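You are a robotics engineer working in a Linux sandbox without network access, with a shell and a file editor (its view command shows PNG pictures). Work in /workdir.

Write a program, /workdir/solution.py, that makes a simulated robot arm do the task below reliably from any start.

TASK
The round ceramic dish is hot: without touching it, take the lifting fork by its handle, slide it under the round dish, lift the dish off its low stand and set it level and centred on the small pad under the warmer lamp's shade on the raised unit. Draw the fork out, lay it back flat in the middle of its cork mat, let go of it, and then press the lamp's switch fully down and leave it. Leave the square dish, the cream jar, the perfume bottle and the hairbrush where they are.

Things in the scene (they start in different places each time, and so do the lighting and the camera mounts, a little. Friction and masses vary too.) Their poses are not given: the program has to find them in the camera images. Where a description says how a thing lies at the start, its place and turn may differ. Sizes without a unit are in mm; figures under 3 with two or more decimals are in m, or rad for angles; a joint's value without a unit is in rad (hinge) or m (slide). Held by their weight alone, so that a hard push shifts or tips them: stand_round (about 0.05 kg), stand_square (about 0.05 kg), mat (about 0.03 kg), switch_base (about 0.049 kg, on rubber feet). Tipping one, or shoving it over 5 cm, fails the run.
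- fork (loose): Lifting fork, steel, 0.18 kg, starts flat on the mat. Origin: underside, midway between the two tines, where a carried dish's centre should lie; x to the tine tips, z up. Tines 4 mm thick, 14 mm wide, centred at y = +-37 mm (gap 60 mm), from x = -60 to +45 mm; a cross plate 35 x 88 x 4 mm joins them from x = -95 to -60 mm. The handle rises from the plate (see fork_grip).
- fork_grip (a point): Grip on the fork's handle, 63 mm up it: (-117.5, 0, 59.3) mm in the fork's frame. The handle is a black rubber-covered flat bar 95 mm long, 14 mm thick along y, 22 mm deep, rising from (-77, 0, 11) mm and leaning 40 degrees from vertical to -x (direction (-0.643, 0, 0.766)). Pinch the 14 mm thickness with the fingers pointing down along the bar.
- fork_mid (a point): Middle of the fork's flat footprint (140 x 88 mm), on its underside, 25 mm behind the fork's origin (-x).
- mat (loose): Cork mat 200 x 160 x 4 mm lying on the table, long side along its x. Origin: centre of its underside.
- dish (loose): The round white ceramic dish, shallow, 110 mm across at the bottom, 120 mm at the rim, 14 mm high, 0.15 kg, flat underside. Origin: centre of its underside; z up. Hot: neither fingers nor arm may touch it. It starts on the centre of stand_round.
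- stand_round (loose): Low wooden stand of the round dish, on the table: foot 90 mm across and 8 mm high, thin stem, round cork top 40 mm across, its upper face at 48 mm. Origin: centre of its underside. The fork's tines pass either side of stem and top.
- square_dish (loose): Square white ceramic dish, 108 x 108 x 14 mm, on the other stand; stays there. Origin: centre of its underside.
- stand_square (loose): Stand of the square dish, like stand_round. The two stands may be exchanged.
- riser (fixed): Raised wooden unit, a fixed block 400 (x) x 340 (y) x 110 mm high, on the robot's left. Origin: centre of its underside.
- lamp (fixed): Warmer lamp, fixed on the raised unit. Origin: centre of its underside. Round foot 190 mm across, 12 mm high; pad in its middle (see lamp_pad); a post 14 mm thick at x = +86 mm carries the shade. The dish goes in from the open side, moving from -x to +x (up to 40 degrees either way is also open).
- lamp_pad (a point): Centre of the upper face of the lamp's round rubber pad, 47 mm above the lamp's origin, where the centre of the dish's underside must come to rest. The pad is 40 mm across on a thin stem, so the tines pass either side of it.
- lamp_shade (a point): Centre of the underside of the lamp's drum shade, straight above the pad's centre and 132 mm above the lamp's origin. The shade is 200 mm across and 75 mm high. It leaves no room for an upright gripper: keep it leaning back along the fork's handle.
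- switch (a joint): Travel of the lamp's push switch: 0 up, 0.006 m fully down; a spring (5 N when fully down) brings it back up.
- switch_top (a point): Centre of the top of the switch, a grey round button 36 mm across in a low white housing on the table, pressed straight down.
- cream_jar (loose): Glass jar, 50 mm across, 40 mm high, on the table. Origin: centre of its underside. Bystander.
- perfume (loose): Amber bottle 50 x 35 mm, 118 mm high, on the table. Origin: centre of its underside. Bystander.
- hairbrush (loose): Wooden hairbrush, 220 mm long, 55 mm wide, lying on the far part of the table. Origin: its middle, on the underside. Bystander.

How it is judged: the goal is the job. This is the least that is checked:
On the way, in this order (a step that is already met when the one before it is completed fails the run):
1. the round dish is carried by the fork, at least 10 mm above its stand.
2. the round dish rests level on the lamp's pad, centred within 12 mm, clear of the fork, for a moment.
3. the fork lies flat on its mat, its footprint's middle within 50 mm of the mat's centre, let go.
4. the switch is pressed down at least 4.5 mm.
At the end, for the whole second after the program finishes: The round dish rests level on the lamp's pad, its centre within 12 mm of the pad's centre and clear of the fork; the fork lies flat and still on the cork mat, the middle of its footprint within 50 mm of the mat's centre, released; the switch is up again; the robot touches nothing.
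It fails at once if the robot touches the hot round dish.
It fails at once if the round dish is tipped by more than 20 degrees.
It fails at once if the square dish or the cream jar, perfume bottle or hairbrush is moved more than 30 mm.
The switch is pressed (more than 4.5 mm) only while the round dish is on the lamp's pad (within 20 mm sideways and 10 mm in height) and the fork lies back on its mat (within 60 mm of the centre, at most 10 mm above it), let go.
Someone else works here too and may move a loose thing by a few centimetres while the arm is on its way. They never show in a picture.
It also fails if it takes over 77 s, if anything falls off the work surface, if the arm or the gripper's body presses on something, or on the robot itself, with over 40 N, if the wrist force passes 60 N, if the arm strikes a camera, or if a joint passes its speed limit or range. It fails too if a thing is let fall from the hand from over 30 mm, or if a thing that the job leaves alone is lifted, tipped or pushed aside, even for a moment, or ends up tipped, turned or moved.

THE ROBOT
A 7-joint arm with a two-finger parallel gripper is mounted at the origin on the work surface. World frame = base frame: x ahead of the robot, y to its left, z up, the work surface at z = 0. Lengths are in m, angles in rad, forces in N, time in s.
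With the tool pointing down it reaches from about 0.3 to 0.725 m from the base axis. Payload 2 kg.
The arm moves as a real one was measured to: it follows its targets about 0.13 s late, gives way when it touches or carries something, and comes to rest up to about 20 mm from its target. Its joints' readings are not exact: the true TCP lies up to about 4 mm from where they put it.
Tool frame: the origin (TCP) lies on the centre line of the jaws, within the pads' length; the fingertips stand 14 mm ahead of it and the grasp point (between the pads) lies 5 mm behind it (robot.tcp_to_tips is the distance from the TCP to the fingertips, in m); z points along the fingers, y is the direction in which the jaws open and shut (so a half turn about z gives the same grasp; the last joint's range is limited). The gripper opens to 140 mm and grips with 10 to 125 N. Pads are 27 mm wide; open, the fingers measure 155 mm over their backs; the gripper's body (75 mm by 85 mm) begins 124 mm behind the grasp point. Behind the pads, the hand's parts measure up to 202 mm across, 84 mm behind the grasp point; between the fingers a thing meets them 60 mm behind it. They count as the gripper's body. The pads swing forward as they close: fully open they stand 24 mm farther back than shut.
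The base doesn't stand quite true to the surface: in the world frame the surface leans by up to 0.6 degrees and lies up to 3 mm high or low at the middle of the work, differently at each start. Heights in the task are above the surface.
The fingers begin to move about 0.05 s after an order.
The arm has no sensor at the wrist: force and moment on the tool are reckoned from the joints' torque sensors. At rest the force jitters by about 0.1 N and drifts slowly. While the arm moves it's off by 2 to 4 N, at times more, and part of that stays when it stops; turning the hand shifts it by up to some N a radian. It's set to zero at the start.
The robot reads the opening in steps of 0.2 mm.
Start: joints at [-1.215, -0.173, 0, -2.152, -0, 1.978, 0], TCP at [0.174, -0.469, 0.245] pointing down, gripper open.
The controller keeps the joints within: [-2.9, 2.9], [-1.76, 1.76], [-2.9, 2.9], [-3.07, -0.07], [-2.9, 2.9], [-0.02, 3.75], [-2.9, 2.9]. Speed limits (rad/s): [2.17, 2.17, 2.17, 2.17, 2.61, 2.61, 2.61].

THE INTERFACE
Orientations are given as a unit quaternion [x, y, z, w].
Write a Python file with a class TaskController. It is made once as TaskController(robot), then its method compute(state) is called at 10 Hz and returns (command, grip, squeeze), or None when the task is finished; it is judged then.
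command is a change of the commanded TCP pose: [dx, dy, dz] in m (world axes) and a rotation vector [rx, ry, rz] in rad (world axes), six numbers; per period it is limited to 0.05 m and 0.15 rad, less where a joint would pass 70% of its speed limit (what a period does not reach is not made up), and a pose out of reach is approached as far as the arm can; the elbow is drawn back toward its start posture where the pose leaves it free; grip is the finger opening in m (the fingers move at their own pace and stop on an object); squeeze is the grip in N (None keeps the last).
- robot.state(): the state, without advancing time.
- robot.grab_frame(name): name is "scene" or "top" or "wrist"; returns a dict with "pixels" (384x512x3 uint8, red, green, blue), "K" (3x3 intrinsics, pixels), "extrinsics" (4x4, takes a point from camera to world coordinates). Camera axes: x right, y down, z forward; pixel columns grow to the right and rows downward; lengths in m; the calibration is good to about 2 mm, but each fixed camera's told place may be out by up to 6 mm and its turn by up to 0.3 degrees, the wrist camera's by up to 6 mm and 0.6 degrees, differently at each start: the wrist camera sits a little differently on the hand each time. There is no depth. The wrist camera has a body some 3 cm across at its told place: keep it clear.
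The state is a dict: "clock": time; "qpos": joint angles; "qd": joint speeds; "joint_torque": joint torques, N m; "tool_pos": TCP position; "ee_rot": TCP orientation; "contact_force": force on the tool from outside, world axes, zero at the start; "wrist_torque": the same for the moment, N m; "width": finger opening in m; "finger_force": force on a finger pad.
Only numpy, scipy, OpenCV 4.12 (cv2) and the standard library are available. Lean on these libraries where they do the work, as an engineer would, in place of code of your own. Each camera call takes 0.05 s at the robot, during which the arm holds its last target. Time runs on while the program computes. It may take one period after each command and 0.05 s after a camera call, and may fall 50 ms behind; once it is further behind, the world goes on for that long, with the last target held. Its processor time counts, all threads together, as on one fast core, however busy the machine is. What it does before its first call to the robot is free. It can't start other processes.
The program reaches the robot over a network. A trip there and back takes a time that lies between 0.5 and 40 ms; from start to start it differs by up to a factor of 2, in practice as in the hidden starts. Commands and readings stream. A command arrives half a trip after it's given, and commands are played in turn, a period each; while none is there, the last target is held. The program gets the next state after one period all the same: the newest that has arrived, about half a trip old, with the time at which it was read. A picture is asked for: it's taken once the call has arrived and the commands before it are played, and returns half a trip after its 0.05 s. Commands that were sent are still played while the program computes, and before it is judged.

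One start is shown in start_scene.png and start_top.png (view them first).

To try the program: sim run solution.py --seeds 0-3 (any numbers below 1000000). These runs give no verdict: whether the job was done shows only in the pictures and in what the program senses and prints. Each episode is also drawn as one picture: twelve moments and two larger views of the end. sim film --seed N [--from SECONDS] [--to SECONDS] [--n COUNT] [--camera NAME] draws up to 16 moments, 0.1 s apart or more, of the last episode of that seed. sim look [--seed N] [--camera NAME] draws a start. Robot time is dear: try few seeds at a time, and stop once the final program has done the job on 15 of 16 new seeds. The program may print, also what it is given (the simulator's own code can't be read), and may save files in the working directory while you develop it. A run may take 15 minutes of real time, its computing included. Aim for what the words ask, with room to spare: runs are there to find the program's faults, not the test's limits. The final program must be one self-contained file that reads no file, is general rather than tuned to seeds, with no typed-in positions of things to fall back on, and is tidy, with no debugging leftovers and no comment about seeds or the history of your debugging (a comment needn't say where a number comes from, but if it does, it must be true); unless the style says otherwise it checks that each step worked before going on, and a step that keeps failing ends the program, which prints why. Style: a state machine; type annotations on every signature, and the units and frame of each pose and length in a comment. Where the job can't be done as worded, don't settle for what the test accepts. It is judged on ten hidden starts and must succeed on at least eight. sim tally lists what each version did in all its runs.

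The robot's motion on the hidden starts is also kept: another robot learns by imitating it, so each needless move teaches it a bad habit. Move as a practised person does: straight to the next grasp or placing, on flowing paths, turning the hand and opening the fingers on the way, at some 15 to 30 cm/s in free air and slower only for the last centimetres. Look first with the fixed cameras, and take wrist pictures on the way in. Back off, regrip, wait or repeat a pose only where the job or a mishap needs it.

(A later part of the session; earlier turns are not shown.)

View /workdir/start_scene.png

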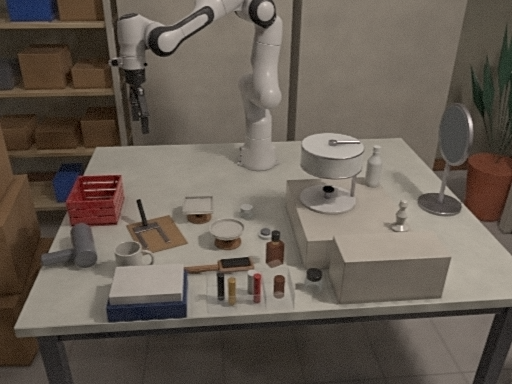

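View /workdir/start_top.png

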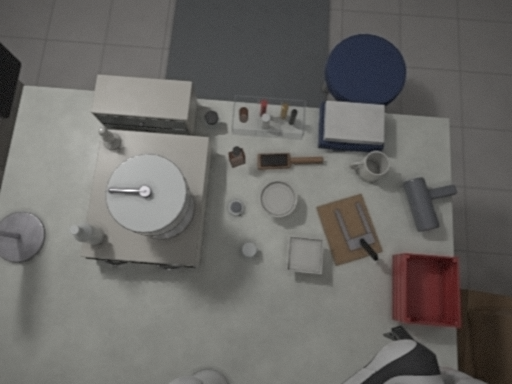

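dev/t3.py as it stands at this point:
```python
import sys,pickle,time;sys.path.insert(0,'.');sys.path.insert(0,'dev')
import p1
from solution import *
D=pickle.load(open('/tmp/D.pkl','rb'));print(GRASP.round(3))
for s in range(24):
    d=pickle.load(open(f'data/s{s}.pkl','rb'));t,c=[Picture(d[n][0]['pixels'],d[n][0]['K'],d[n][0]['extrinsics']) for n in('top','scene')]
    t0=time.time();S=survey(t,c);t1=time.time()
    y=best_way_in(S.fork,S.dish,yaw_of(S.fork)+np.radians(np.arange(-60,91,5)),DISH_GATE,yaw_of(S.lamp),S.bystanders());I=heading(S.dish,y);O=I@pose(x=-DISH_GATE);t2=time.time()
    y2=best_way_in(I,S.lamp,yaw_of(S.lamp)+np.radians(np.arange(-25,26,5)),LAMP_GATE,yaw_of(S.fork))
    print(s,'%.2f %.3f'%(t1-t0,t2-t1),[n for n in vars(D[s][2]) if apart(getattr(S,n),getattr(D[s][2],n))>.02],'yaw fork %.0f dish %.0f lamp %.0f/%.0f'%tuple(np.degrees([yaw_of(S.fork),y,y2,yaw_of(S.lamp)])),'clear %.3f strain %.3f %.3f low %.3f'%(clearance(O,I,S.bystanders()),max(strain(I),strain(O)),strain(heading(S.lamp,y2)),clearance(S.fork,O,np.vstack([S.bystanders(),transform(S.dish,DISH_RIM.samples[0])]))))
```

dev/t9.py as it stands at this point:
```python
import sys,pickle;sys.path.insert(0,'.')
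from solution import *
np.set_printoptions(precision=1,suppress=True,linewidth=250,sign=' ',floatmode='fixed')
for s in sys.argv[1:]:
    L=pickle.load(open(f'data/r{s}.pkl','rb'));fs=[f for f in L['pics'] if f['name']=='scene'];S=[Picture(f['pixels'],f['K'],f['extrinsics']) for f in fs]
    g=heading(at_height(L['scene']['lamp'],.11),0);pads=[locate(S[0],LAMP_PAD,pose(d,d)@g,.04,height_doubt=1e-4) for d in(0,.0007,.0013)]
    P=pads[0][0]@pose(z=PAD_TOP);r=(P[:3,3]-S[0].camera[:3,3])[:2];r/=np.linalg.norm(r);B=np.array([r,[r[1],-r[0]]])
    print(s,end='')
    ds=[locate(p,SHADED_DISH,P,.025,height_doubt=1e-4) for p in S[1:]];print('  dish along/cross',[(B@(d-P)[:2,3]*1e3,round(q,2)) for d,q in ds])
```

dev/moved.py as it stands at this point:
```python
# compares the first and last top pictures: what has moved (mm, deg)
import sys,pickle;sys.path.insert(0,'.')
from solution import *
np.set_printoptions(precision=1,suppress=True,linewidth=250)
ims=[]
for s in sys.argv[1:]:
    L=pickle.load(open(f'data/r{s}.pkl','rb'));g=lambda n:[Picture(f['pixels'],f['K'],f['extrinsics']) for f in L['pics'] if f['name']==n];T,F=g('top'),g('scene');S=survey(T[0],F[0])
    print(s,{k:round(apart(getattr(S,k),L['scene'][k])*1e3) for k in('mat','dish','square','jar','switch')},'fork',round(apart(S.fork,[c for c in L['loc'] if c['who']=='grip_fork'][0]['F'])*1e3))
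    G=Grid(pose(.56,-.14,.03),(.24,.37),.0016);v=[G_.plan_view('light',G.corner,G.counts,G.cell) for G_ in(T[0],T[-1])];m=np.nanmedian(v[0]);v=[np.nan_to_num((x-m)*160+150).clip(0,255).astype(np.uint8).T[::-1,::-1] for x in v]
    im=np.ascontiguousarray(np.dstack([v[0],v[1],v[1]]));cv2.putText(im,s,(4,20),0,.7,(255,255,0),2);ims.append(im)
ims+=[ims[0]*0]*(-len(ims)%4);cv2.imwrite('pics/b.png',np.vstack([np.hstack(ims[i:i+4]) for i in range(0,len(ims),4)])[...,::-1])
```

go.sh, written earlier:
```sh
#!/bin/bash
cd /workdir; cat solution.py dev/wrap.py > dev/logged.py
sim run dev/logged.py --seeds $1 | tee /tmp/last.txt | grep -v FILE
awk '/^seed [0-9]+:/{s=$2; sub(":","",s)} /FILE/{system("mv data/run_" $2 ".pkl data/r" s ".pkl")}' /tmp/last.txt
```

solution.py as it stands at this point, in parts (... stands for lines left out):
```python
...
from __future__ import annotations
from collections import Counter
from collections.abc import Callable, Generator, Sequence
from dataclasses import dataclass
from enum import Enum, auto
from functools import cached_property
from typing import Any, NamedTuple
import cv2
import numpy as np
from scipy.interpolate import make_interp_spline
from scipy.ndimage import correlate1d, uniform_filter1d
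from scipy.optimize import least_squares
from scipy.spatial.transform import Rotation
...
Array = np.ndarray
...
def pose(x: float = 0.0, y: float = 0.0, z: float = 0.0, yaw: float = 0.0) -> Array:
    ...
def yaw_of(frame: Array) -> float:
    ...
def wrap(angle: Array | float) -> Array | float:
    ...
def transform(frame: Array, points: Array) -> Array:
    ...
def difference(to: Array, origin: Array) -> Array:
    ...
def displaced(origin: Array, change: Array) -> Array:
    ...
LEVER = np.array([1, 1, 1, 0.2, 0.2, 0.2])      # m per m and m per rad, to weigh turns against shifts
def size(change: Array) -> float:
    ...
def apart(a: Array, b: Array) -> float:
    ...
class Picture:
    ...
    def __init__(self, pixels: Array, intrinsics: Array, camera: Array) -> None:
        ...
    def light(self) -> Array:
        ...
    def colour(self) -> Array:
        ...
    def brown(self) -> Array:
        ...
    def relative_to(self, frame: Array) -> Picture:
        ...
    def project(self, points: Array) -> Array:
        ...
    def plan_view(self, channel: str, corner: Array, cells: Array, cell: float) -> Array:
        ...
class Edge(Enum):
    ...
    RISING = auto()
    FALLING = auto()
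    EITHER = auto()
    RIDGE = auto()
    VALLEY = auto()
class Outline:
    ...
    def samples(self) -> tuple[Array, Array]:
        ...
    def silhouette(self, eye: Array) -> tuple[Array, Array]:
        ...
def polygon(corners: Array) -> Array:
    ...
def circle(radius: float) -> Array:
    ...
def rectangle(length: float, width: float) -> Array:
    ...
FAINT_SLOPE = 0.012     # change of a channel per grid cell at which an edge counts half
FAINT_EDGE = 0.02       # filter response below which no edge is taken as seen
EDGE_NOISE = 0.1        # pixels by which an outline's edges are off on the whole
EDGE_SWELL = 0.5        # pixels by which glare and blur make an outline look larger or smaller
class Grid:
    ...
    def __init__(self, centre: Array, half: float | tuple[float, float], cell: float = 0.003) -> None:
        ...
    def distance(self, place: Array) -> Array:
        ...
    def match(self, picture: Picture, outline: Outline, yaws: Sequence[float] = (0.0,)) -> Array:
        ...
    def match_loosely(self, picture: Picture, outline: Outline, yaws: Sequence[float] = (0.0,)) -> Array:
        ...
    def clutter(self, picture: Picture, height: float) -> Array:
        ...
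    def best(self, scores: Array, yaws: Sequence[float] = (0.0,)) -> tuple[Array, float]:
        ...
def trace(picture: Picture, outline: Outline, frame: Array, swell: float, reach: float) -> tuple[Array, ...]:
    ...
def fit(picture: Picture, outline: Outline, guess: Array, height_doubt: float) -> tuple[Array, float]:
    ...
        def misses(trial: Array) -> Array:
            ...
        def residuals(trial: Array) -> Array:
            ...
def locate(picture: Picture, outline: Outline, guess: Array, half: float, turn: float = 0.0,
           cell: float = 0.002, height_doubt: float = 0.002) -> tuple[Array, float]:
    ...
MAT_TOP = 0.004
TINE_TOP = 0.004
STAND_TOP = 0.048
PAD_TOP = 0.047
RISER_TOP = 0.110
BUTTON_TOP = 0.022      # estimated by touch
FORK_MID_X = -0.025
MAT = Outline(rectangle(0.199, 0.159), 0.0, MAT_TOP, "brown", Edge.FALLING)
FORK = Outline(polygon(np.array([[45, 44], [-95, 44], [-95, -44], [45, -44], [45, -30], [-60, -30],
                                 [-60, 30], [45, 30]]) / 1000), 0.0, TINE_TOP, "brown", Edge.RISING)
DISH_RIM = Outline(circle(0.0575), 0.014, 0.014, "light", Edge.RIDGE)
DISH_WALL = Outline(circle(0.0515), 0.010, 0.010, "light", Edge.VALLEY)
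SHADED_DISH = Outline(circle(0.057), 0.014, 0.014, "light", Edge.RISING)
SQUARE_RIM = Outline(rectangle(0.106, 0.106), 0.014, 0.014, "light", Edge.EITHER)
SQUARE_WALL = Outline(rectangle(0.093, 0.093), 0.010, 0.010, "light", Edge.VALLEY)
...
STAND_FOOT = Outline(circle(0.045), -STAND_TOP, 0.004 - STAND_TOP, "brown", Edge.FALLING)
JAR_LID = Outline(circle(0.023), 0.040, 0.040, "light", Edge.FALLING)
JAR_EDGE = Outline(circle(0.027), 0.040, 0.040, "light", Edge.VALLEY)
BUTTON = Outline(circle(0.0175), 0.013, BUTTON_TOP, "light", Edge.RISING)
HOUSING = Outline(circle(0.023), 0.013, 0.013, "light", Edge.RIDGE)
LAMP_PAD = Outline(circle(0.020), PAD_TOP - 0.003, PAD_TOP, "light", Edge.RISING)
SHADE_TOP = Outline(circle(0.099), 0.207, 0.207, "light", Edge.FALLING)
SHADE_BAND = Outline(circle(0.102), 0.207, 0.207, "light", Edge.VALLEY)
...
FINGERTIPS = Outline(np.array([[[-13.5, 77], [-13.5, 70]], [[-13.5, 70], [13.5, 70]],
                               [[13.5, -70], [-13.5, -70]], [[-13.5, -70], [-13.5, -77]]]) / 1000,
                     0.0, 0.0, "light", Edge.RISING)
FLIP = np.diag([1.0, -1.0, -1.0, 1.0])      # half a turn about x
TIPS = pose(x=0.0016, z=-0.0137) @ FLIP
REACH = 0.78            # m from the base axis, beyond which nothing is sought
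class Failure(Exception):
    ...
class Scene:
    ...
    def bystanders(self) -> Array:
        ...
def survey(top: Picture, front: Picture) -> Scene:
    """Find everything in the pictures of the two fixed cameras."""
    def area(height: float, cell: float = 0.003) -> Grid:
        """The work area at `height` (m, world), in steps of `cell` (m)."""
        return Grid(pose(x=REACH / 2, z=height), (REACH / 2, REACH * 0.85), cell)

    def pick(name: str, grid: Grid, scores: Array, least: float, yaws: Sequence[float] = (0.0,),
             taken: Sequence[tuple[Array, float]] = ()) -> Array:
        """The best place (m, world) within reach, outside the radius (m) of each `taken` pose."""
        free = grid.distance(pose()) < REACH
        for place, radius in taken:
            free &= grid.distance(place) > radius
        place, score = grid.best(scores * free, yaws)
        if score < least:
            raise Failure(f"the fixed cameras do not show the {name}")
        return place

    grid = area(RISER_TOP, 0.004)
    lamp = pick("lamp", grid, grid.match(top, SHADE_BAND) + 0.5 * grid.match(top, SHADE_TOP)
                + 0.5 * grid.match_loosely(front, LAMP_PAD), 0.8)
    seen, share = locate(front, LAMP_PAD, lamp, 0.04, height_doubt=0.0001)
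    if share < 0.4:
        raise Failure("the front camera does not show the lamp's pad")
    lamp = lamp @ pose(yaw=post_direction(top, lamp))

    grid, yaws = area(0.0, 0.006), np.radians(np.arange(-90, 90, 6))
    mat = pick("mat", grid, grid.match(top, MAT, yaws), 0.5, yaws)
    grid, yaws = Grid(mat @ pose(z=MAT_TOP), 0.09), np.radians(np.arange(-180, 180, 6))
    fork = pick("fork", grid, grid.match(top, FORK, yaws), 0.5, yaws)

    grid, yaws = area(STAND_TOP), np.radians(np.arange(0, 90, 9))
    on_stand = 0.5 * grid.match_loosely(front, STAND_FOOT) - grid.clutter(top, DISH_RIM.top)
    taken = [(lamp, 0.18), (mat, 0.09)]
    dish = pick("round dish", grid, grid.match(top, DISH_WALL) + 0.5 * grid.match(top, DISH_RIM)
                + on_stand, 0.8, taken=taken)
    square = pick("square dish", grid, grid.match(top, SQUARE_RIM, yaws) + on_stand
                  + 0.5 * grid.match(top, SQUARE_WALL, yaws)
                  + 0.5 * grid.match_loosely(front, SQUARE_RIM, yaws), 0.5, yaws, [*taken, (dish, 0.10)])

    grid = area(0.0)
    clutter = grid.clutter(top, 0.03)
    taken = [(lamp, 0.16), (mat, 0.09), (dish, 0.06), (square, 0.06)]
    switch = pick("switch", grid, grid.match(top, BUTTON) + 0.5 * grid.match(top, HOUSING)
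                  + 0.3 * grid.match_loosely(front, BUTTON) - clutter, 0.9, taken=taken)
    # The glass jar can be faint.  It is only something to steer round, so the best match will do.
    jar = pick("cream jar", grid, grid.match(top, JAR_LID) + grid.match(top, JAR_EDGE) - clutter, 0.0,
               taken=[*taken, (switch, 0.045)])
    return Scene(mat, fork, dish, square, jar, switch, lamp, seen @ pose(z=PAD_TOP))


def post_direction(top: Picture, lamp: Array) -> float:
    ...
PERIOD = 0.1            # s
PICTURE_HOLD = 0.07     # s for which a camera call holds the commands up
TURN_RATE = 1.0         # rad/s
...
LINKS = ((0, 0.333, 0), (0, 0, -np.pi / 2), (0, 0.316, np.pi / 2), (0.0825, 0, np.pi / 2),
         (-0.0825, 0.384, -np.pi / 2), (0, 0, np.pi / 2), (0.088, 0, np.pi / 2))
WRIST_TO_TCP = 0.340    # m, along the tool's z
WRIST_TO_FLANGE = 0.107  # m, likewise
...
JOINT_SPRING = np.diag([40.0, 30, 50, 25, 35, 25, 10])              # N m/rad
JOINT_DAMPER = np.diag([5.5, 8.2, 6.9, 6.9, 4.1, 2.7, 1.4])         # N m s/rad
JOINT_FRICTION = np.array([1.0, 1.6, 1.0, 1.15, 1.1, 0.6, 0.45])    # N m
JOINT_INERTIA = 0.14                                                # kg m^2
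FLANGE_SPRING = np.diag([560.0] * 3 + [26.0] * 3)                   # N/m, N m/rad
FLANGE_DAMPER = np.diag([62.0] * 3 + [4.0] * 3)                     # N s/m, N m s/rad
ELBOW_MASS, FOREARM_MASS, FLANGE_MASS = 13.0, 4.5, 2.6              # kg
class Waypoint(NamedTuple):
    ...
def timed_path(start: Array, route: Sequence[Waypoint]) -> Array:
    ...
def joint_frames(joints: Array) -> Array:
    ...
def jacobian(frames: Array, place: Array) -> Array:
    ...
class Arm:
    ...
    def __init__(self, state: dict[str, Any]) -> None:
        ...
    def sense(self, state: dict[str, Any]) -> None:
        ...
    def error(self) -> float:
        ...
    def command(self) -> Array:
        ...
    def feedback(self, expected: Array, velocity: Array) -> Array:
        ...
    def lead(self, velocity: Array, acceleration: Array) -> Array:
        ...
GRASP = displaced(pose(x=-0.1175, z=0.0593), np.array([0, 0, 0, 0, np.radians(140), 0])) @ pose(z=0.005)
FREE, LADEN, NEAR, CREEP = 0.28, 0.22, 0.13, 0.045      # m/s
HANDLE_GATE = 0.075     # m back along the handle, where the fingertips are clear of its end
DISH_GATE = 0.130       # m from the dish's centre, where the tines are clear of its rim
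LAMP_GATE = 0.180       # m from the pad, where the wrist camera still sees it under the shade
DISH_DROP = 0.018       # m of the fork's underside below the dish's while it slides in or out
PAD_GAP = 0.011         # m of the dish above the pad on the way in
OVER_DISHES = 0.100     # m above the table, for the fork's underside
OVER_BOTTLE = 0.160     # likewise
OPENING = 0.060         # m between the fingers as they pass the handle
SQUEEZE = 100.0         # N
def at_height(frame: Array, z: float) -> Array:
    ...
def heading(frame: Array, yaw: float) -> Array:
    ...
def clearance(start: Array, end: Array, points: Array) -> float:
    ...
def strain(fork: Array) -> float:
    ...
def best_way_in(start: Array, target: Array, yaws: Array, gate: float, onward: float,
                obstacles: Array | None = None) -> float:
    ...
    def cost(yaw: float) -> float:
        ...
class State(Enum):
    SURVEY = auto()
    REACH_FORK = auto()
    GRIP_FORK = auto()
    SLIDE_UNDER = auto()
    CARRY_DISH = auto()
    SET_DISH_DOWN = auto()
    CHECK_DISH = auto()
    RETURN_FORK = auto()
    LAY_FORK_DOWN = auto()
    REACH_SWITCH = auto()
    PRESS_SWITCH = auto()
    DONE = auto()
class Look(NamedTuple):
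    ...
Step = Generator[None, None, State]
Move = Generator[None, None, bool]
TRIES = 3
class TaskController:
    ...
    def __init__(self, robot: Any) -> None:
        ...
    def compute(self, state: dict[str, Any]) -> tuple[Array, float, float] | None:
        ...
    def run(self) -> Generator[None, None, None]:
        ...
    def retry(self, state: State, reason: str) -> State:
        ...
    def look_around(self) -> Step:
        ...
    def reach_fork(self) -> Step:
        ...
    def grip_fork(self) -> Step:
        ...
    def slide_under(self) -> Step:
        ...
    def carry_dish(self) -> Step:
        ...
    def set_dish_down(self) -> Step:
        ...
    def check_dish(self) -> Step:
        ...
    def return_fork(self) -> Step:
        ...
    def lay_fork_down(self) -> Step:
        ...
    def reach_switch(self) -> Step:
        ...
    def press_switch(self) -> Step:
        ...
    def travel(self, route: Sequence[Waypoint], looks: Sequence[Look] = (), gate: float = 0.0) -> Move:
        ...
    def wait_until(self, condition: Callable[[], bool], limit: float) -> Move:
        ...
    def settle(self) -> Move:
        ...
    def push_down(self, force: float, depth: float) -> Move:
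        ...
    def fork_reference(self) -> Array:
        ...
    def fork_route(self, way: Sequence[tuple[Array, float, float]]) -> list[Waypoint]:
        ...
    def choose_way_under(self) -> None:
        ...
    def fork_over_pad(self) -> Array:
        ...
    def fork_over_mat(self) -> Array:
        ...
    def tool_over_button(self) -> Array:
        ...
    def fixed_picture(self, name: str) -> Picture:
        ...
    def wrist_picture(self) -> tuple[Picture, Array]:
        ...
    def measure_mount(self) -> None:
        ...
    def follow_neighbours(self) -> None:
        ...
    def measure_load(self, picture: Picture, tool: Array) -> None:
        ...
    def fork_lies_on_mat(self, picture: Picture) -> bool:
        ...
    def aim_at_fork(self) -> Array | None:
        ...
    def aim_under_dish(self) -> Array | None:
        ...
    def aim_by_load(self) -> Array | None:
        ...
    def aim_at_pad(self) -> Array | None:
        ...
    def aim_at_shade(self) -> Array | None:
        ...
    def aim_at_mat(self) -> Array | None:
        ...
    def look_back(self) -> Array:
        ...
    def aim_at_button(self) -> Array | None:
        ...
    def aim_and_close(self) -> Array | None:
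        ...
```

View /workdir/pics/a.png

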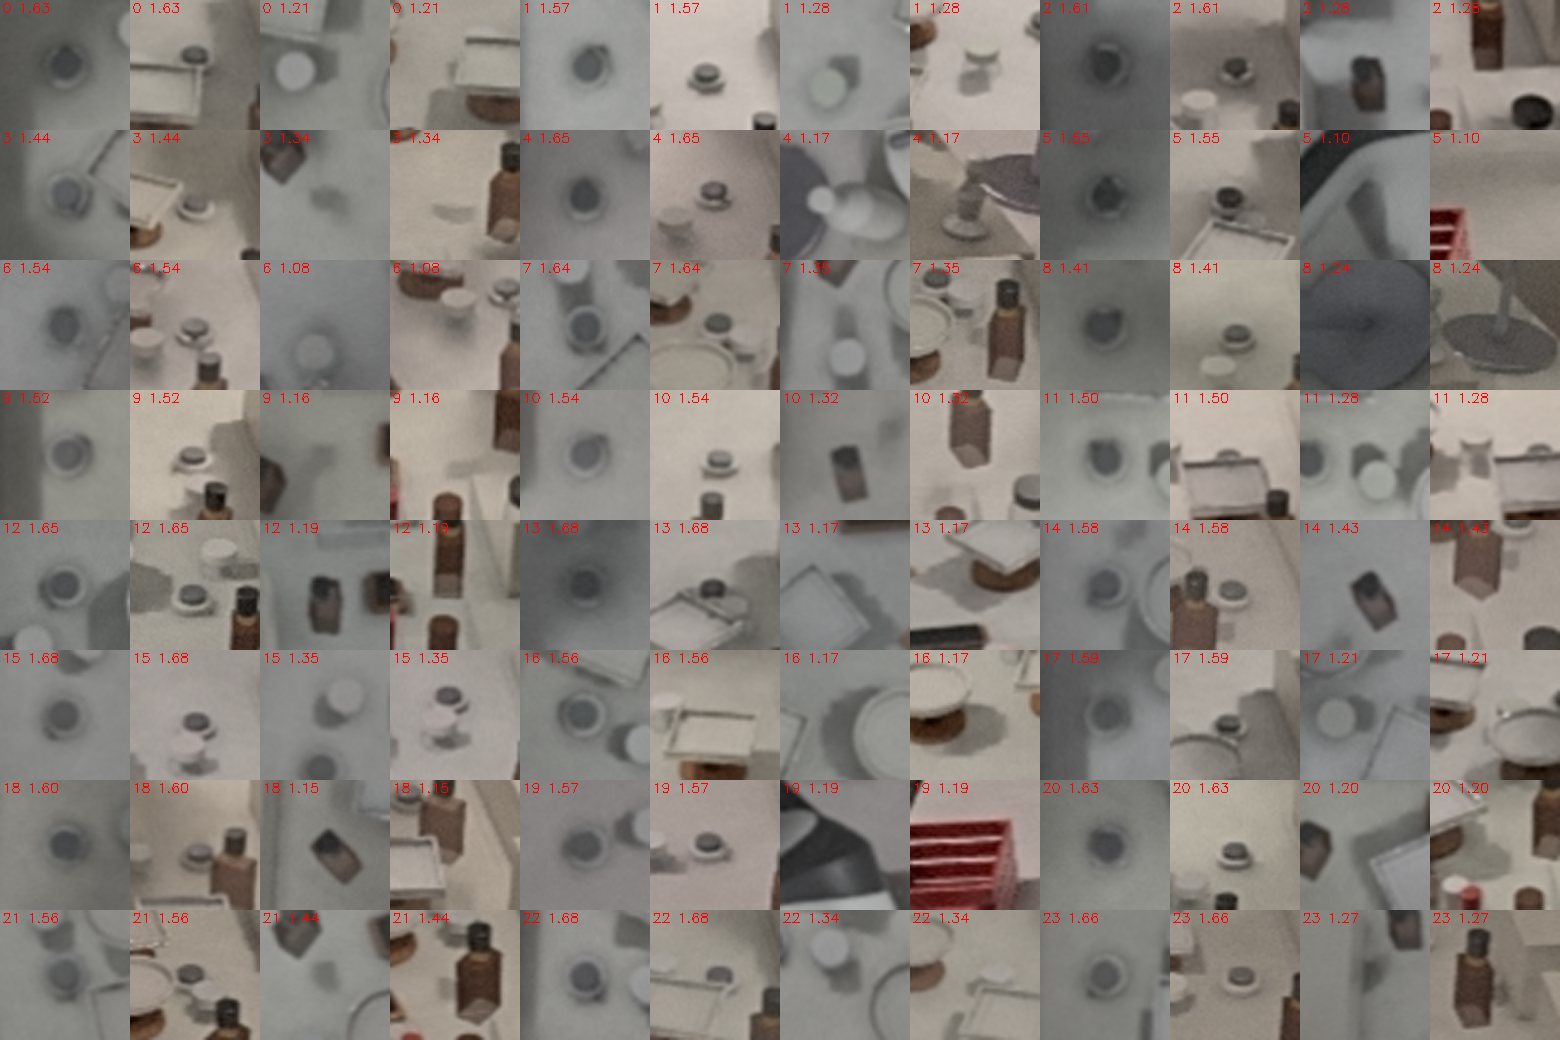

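```bash
cd /workdir && cat > dev/m3.py <<'EOF'
import sys,pickle,itertools;sys.path.insert(0,'.')
from solution import *
D=pickle.load(open('/tmp/sw.pkl','rb'));X=[]
names=['tB','tH','fB','clut','fTop','tdark','fdark','tB2','tOut','fH']
for s in range(24):
    L=pickle.load(open(f'data/s{s}.pkl','rb'));S=D[s][2]
    T,F=[Picture(L[n][0]['pixels'],L[n][0]['K'],L[n][0]['extrinsics']) for n in('top','scene')]
    g=Grid(pose(x=REACH/2),(REACH/2,REACH*.85),.003)
    def dark(P):
        v=np.nan_to_num(P.plan_view('light',g.corner+[0,0,.022],g.counts,g.cell),nan=6);return np.clip(cv2.blur(v,(21,21))-cv2.blur(v,(7,7)),-.3,.3)
    f=[g.match(T,BUTTON)[0],g.match(T,HOUSING)[0],g.match_loosely(F,BUTTON)[0],-g.clutter(T,.03),g.match_loosely(F,Outline(circle(.016),.022,.022,'light',Edge.RISING))[0],dark(T),cv2.dilate(dark(F),np.ones((7,15))),
       g.match(T,Outline(circle(.02),.018,.018,'light',Edge.RISING))[0],g.match(T,Outline(circle(.028),.01,.01,'light',Edge.VALLEY))[0],g.match_loosely(F,Outline(circle(.03),.0,.0,'light',Edge.VALLEY))[0]]
    f=np.array(f);free=g.distance(pose())<REACH
    for p,r in[(S.lamp,.16),(S.mat,.09),(S.dish,.06),(S.square,.06)]: free&=g.distance(p)>r
    d=g.distance(S.switch);X.append((f[:,d<.008],f[:,free&(d>.03)&(f[0]>.3)]))
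def m(w): 
    w=np.array(w);r=np.array([((w@a).max(),(w@b).max()) for a,b in X]);return r
base=[1,.5,.3,1,0,0,0,0,0,0]
def show(w):
    r=m(w);d=(r[:,0]-r[:,1])/r[:,0].mean();print(dict((n,x) for n,x in zip(names,w) if x),'min %.2f mean %.2f sd %.3f lowest %.2f'%(d.min(),d.mean(),d.std(),r[:,0].min()))
show(base)
for i in range(10):
    for dv in(.4,1,2):
        w=list(base);w[i]+=dv;show(w)
pickle.dump(X,open('/tmp/X.pkl','wb'))
EOF
python3 dev/m3.py
```

```text
{'tB': 1, 'tH': 0.5, 'fB': 0.3, 'clut': 1} min 0.06 mean 0.21 sd 0.074 lowest 1.41
{'tB': 1.4, 'tH': 0.5, 'fB': 0.3, 'clut': 1} min 0.05 mean 0.19 sd 0.071 lowest 1.76
{'tB': 2, 'tH': 0.5, 'fB': 0.3, 'clut': 1} min 0.04 mean 0.17 sd 0.068 lowest 2.29
{'tB': 3, 'tH': 0.5, 'fB': 0.3, 'clut': 1} min 0.04 mean 0.15 sd 0.064 lowest 3.18
{'tB': 1, 'tH': 0.9, 'fB': 0.3, 'clut': 1} min 0.05 mean 0.21 sd 0.077 lowest 1.62
{'tB': 1, 'tH': 1.5, 'fB': 0.3, 'clut': 1} min 0.03 mean 0.21 sd 0.080 lowest 1.97
{'tB': 1, 'tH': 2.5, 'fB': 0.3, 'clut': 1} min 0.01 mean 0.20 sd 0.087 lowest 2.56
{'tB': 1, 'tH': 0.5, 'fB': 0.7, 'clut': 1} min 0.09 mean 0.22 sd 0.062 lowest 1.75
{'tB': 1, 'tH': 0.5, 'fB': 1.3, 'clut': 1} min 0.05 mean 0.21 sd 0.062 lowest 2.13
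{'tB': 1, 'tH': 0.5, 'fB': 2.3, 'clut': 1} min -0.01 mean 0.18 sd 0.074 lowest 2.75
{'tB': 1, 'tH': 0.5, 'fB': 0.3, 'clut': 1.4} min 0.06 mean 0.22 sd 0.076 lowest 1.41
{'tB': 1, 'tH': 0.5, 'fB': 0.3, 'clut': 2} min 0.06 mean 0.23 sd 0.074 lowest 1.41
{'tB': 1, 'tH': 0.5, 'fB': 0.3, 'clut': 3} min 0.06 mean 0.23 sd 0.073 lowest 1.38
{'tB': 1, 'tH': 0.5, 'fB': 0.3, 'clut': 1, 'fTop': 0.4} min 0.07 mean 0.19 sd 0.061 lowest 1.68
{'tB': 1, 'tH': 0.5, 'fB': 0.3, 'clut': 1, 'fTop': 1} min 0.02 mean 0.16 sd 0.063 lowest 2.05
{'tB': 1, 'tH': 0.5, 'fB': 0.3, 'clut': 1, 'fTop': 2} min -0.05 mean 0.11 sd 0.081 lowest 2.64
{'tB': 1, 'tH': 0.5, 'fB': 0.3, 'clut': 1, 'tdark': 0.4} min 0.05 mean 0.20 sd 0.073 lowest 1.48
{'tB': 1, 'tH': 0.5, 'fB': 0.3, 'clut': 1, 'tdark': 1} min 0.00 mean 0.17 sd 0.073 lowest 1.54
{'tB': 1, 'tH': 0.5, 'fB': 0.3, 'clut': 1, 'tdark': 2} min -0.07 mean 0.12 sd 0.080 lowest 1.65
{'tB': 1, 'tH': 0.5, 'fB': 0.3, 'clut': 1, 'fdark': 0.4} min 0.07 mean 0.21 sd 0.074 lowest 1.51
{'tB': 1, 'tH': 0.5, 'fB': 0.3, 'clut': 1, 'fdark': 1} min 0.06 mean 0.20 sd 0.077 lowest 1.64
{'tB': 1, 'tH': 0.5, 'fB': 0.3, 'clut': 1, 'fdark': 2} min 0.02 mean 0.18 sd 0.085 lowest 1.78
{'tB': 1, 'tH': 0.5, 'fB': 0.3, 'clut': 1, 'tB2': 0.4} min 0.05 mean 0.19 sd 0.072 lowest 1.77
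{'tB': 1, 'tH': 0.5, 'fB': 0.3, 'clut': 1, 'tB2': 1} min 0.03 mean 0.17 sd 0.073 lowest 2.28
{'tB': 1, 'tH': 0.5, 'fB': 0.3, 'clut': 1, 'tB2': 2} min 0.01 mean 0.15 sd 0.075 lowest 3.12
{'tB': 1, 'tH': 0.5, 'fB': 0.3, 'clut': 1, 'tOut': 0.4} min 0.11 mean 0.33 sd 0.099 lowest 1.37
{'tB': 1, 'tH': 0.5, 'fB': 0.3, 'clut': 1, 'tOut': 1} min 0.14 mean 0.42 sd 0.145 lowest 1.32
{'tB': 1, 'tH': 0.5, 'fB': 0.3, 'clut': 1, 'tOut': 2} min 0.04 mean 0.44 sd 0.216 lowest 1.23
{'tB': 1, 'tH': 0.5, 'fB': 0.3, 'clut': 1, 'fH': 0.4} min 0.05 mean 0.21 sd 0.074 lowest 1.53
{'tB': 1, 'tH': 0.5, 'fB': 0.3, 'clut': 1, 'fH': 1} min -0.00 mean 0.18 sd 0.093 lowest 1.70
{'tB': 1, 'tH': 0.5, 'fB': 0.3, 'clut': 1, 'fH': 2} min -0.17 mean 0.09 sd 0.147 lowest 1.95
```

```bash
cd /workdir && cat > dev/m4.py <<'EOF'
import pickle,itertools,numpy as np
X=pickle.load(open('/tmp/X.pkl','rb'));R=[]
for tH,fB,cl,tO in itertools.product((0,.25,.5),(.3,.5,.7,1),(1,2),(0,.3,.5,.7,1)):
    w=np.array([1,tH,fB,cl,0,0,0,0,tO,0]);r=np.array([((w@a).max(),(w@b).max()) for a,b in X]);d=(r[:,0]-r[:,1])/r[:,0].mean()
    R.append((round(d.mean()/d.std(),2),round(d.min(),2),round(d.mean(),2),round(r[:,0].min(),2),tH,fB,cl,tO))
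for r in sorted(R)[::-1][:8]:print(r)
print()
for r in sorted(R,key=lambda r:-r[1])[:8]:print(r)
print([round(float(a[8][np.argmax(a[0])]),2) for a,b in X])
EOF
python3 dev/m4.py
```

```text
(np.float64(3.63), np.float64(0.09), np.float64(0.19), np.float64(1.08), 0, 0.3, 2, 0)
(np.float64(3.61), np.float64(0.07), np.float64(0.18), np.float64(1.26), 0, 0.5, 1, 0)
(np.float64(3.6), np.float64(0.09), np.float64(0.18), np.float64(1.14), 0, 0.3, 1, 0)
(np.float64(3.55), np.float64(0.08), np.float64(0.27), np.float64(1.06), 0, 0.3, 2, 0.3)
(np.float64(3.54), np.float64(0.07), np.float64(0.22), np.float64(1.94), 0.5, 1, 1, 0)
(np.float64(3.53), np.float64(0.09), np.float64(0.22), np.float64(1.75), 0.5, 0.7, 1, 0)
(np.float64(3.52), np.float64(0.08), np.float64(0.28), np.float64(1.06), 0, 0.3, 1, 0.3)
(np.float64(3.49), np.float64(0.12), np.float64(0.32), np.float64(1.09), 0, 0.3, 2, 0.5)

(np.float64(3.18), np.float64(0.17), np.float64(0.39), np.float64(1.34), 0.5, 0.3, 2, 0.7)
(np.float64(3.26), np.float64(0.16), np.float64(0.38), np.float64(1.22), 0.25, 0.3, 1, 0.7)
(np.float64(3.26), np.float64(0.16), np.float64(0.38), np.float64(1.22), 0.25, 0.3, 2, 0.7)
(np.float64(3.17), np.float64(0.16), np.float64(0.39), np.float64(1.34), 0.5, 0.3, 1, 0.7)
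(np.float64(2.88), np.float64(0.16), np.float64(0.42), np.float64(1.32), 0.5, 0.3, 2, 1)
(np.float64(2.82), np.float64(0.14), np.float64(0.41), np.float64(1.19), 0.25, 0.3, 2, 1)
(np.float64(2.9), np.float64(0.14), np.float64(0.42), np.float64(1.32), 0.5, 0.3, 1, 1)
(np.float64(3.28), np.float64(0.14), np.float64(0.38), np.float64(1.51), 0.5, 0.5, 1, 0.7)
[-0.13, -0.14, 0.29, 0.11, -0.47, 0.07, -0.37, 0.32, -0.42, 0.42, -0.03, -0.58, 0.51, 0.36, -0.41, 0.39, 0.74, -0.24, 0.34, -0.37, -0.25, 0.08, 0.21, 0.66]
```

```bash
cd /workdir && sed -i 's/+ 0.3 \* grid.match_loosely(front, BUTTON) - clutter, 0.9/+ 0.7 * grid.match_loosely(front, BUTTON) - clutter, 1.1/' solution.py && python3 dev/t3.py | cut -c1-60 | awk '{printf "%s %s; ",$1,$4}' ; echo; dev/go.sh 30-31; python3 dev/rep.py l 30 31; python3 dev/t9.py 30 31; python3 dev/moved.py 30 31
```

```text
[[-0.766 -0.114]; [ 0.; [-0.643 0.055]; [ 0.; 0 []; 1 []; 2 []; 3 []; 4 []; 5 []; 6 ['square']; 7 []; 8 []; 9 []; 10 []; 11 []; 12 []; 13 []; 14 []; 15 []; 16 []; 17 ['dish']; 18 []; 19 []; 20 []; 21 ['jar']; 22 []; 23 []; 
seed 30: ran (22.73 s, 0.9 s of it while the program computed)
  peaks (forces smoothed over 0.04 s; joint_speed as a share of its limit): {'wrist_N': 15.2, 'joint_speed': 0.51}
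  printed:
    Done: the dish is on the pad, the fork on its mat, and the switch was pressed.
seed 31: ran (22.21 s, 0.92 s of it while the program computed)
  peaks (forces smoothed over 0.04 s; joint_speed as a share of its limit): {'wrist_N': 12.09, 'joint_speed': 0.46}
  printed:
    Done: the dish is on the pad, the fork on its mat, and the switch was pressed.
seed 30 drawn, picture: /workdir/pics/film_35_30.png
seed 31 drawn, picture: /workdir/pics/film_35_31.png
2 run
== seed 30 mount [-1.4 -0.0 -3.0] hold [ 0.3 -0.3 -1.0] [ 0.1  0.1 -0.1] cpu max 0.06
  off-path max mm @end time: reach_for 5.6@4.2 grip_fork 1.7@4.5 slide_und 5.3@7.0 carry_dis 4.9@11.0 set_dish_ 2.4@12.2 return_fo 4.3@15.7 lay_fork_ 1.8@16.3 reach_swi 5.8@19.4 press_swi 4.2@21.2 end 0.8@21.3
    0 survey         [ 558.0  245.3  110.0] yaw -0.0 q 1.00 moved [20.0  5.3 -0.0]
    0 <genexpr>      [ 1.5  0.2 -3.0] yaw 0.2 q 0.91 moved [ 1.5  0.2  1.0]
    0 <genexpr>      [ 0.6  1.7  0.2] yaw 0.2 q 0.74 moved [ 0.6  1.7  0.2]
    0 <genexpr>      [ 3.5  5.1  7.3] yaw 0.4 q 0.59 moved [ 3.5  5.1  3.3]
   16 aim_at_fork    [ 570.2 -276.9    3.4] yaw 14.9 q 0.94 moved [ 3.2  8.1 -0.6]
   22 aim_at_fork    [ 570.1 -276.4    2.4] yaw 15.2 q 0.91 moved [-0.0  0.6 -0.9]
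   25 aim_at_fork    [ 570.3 -276.4    1.8] yaw 15.6 q 0.92 moved [ 0.2 -0.1 -0.6]
   33 grip_fork      [ 569.9 -276.0    2.1] yaw 15.7 q 0.92 moved [-0.4  0.4  0.3]
   34 aim_under_dish [ 650.6 -131.9   46.3] yaw -0.3 q 1.00 moved [ 2.6  9.1  0.2]
   43 aim_under_dish [ 649.8 -133.0   46.5] yaw -0.9 q 0.93 moved [-0.8 -1.1  0.1]
   47 aim_under_dish [ 651.5 -134.4   46.6] yaw -1.5 q 0.97 moved [ 1.7 -1.4  0.1]
   51 aim_under_dish [ 651.4 -135.1   46.7] yaw -1.1 q 0.91 moved [-0.1 -0.7  0.1]
   65 measure_load   [-1.1 -0.6  4.0] yaw -0.0 q 0.89 moved [-1.1 -0.6 -0.0]
   76 measure_load   [-0.6 -0.5  4.0] yaw 0.5 q 0.98 moved [-0.6 -0.5  0.0]
   76 aim_at_pad     [ 537.5  244.7  108.1] yaw 90.0 q 0.76 moved [-0.5  4.7 -0.0]
   85 aim_at_shade   [ 540.9  244.1  104.5] yaw 90.9 q 0.74 moved [ 3.4 -0.6 -3.6]
  105 check_dish     [ 557.4  246.5  157.0] yaw 0.0 q 0.78 moved [-0.7  1.2 -0.0]
  128 aim_at_mat     [ 534.1 -308.1   -3.4] yaw 18.1 q 0.52 moved [ 0.1  3.9 -1.5]
  131 aim_at_mat     [ 533.8 -307.5   -4.3] yaw 18.3 q 0.57 moved [-0.3  0.6 -1.0]
  150 fork_lies_on_mat [ 557.6 -299.3    3.7] yaw 18.2 q 0.95 moved [-1.2  0.2  1.5]
  160 aim_at_button  [448.7   1.9  -1.8] yaw -0.0 q 0.75 moved [  7.7  19.9   0.1]
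  164 aim_at_button  [451.4   2.5  -1.8] yaw 0.0 q 0.57 moved [ 2.7  0.6  0.0]
== seed 31 mount [ 3.7  6.2 -0.9] hold [ 1.0  0.7 -2.1] [ 0.2  0.1 -0.2] cpu max 0.06
  off-path max mm @end time: reach_for 4.7@3.7 grip_fork 2.4@4.1 slide_und 3.2@6.5 carry_dis 4.0@10.2 set_dish_ 2.8@11.4 return_fo 5.2@14.9 lay_fork_ 1.8@15.5 reach_swi 9.0@18.9 press_swi 5.7@20.7 end 1.1@20.8
    0 survey         [ 549.6  315.5  110.0] yaw 0.0 q 1.00 moved [-16.4  -0.5  -0.0]
    0 <genexpr>      [-3.9  5.5 -0.9] yaw -0.6 q 1.00 moved [-3.9  5.5  3.1]
    0 <genexpr>      [-3.9  5.5 -0.7] yaw -0.5 q 1.00 moved [-3.9  5.5 -0.7]
    0 <genexpr>      [-2.7  5.5 -0.6] yaw 0.3 q 0.88 moved [-2.7  5.5 -4.6]
   13 aim_at_fork    [ 599.4 -216.5    3.8] yaw 46.6 q 0.94 moved [-9.6  2.5 -0.2]
   17 aim_at_fork    [ 598.8 -216.6    4.0] yaw 46.9 q 0.91 moved [-0.6 -0.1  0.2]
   20 aim_at_fork    [ 599.3 -215.5    3.5] yaw 46.8 q 0.86 moved [ 0.5  1.1 -0.5]
   28 grip_fork      [ 599.1 -215.7    3.9] yaw 46.9 q 0.90 moved [-0.2 -0.2  0.4]
   33 aim_under_dish [630.3 -70.0  47.6] yaw 2.5 q 0.21 moved [-65.7 -55.0  -0.3]
   37 aim_under_dish [685.3 -12.9  47.9] yaw 0.3 q 0.68 moved [-10.7   2.1   0.0]
   41 aim_under_dish [685.4 -12.9  48.1] yaw 0.4 q 0.75 moved [ 0.1  0.0  0.2]
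   45 aim_under_dish [685.5 -13.3  48.5] yaw 0.3 q 0.87 moved [ 0.2 -0.4  0.4]
   59 measure_load   [ 0.8 -2.0  4.0] yaw -0.1 q 0.85 moved [ 0.8 -2.0  0.0]
   67 measure_load   [ 0.8 -1.7  4.0] yaw 0.1 q 0.90 moved [ 0.8 -1.7  0.0]
   67 aim_at_pad     [ 557.0  313.9  109.9] yaw 75.0 q 0.93 moved [-9.0 -2.1 -0.0]
   76 aim_at_shade   [ 553.8  313.8  109.6] yaw 76.9 q 0.60 moved [-3.2 -0.1 -0.3]
   96 check_dish     [ 546.4  316.6  157.0] yaw -0.1 q 0.82 moved [-3.2  1.1  0.0]
  119 aim_at_mat     [ 568.9 -226.8    0.3] yaw 43.2 q 0.48 moved [-13.1   1.2   0.4]
  122 aim_at_mat     [ 568.0 -226.6   -0.3] yaw 43.3 q 0.71 moved [-0.9  0.3 -0.6]
  141 fork_lies_on_mat [ 587.9 -208.6    3.2] yaw 43.4 q 0.92 moved [ 0.4  0.2 -0.2]
  154 aim_at_button  [586.3  90.2  -0.1] yaw -0.0 q 0.79 moved [-13.7  -5.8  -0.0]
  158 aim_at_button  [587.5  90.5  -0.1] yaw -0.0 q 0.78 moved [ 1.3  0.3  0.0]
30  dish along/cross [(array([ 1.0,  0.9]), 0.78), (array([ 0.4,  1.4]), 0.81)]
31  dish along/cross [(array([ 3.5, -0.2]), 0.82), (array([ 4.2,  0.4]), 0.85)]
30 {'mat': 5, 'dish': 7, 'square': 0, 'jar': 0, 'switch': 23} fork 9
31 {'mat': 14, 'dish': 11, 'square': 0, 'jar': 0, 'switch': 14} fork 10
```

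View /workdir/pics/b.png

View /workdir/pics/loc31.png

View /workdir/pics/film_35_30.png

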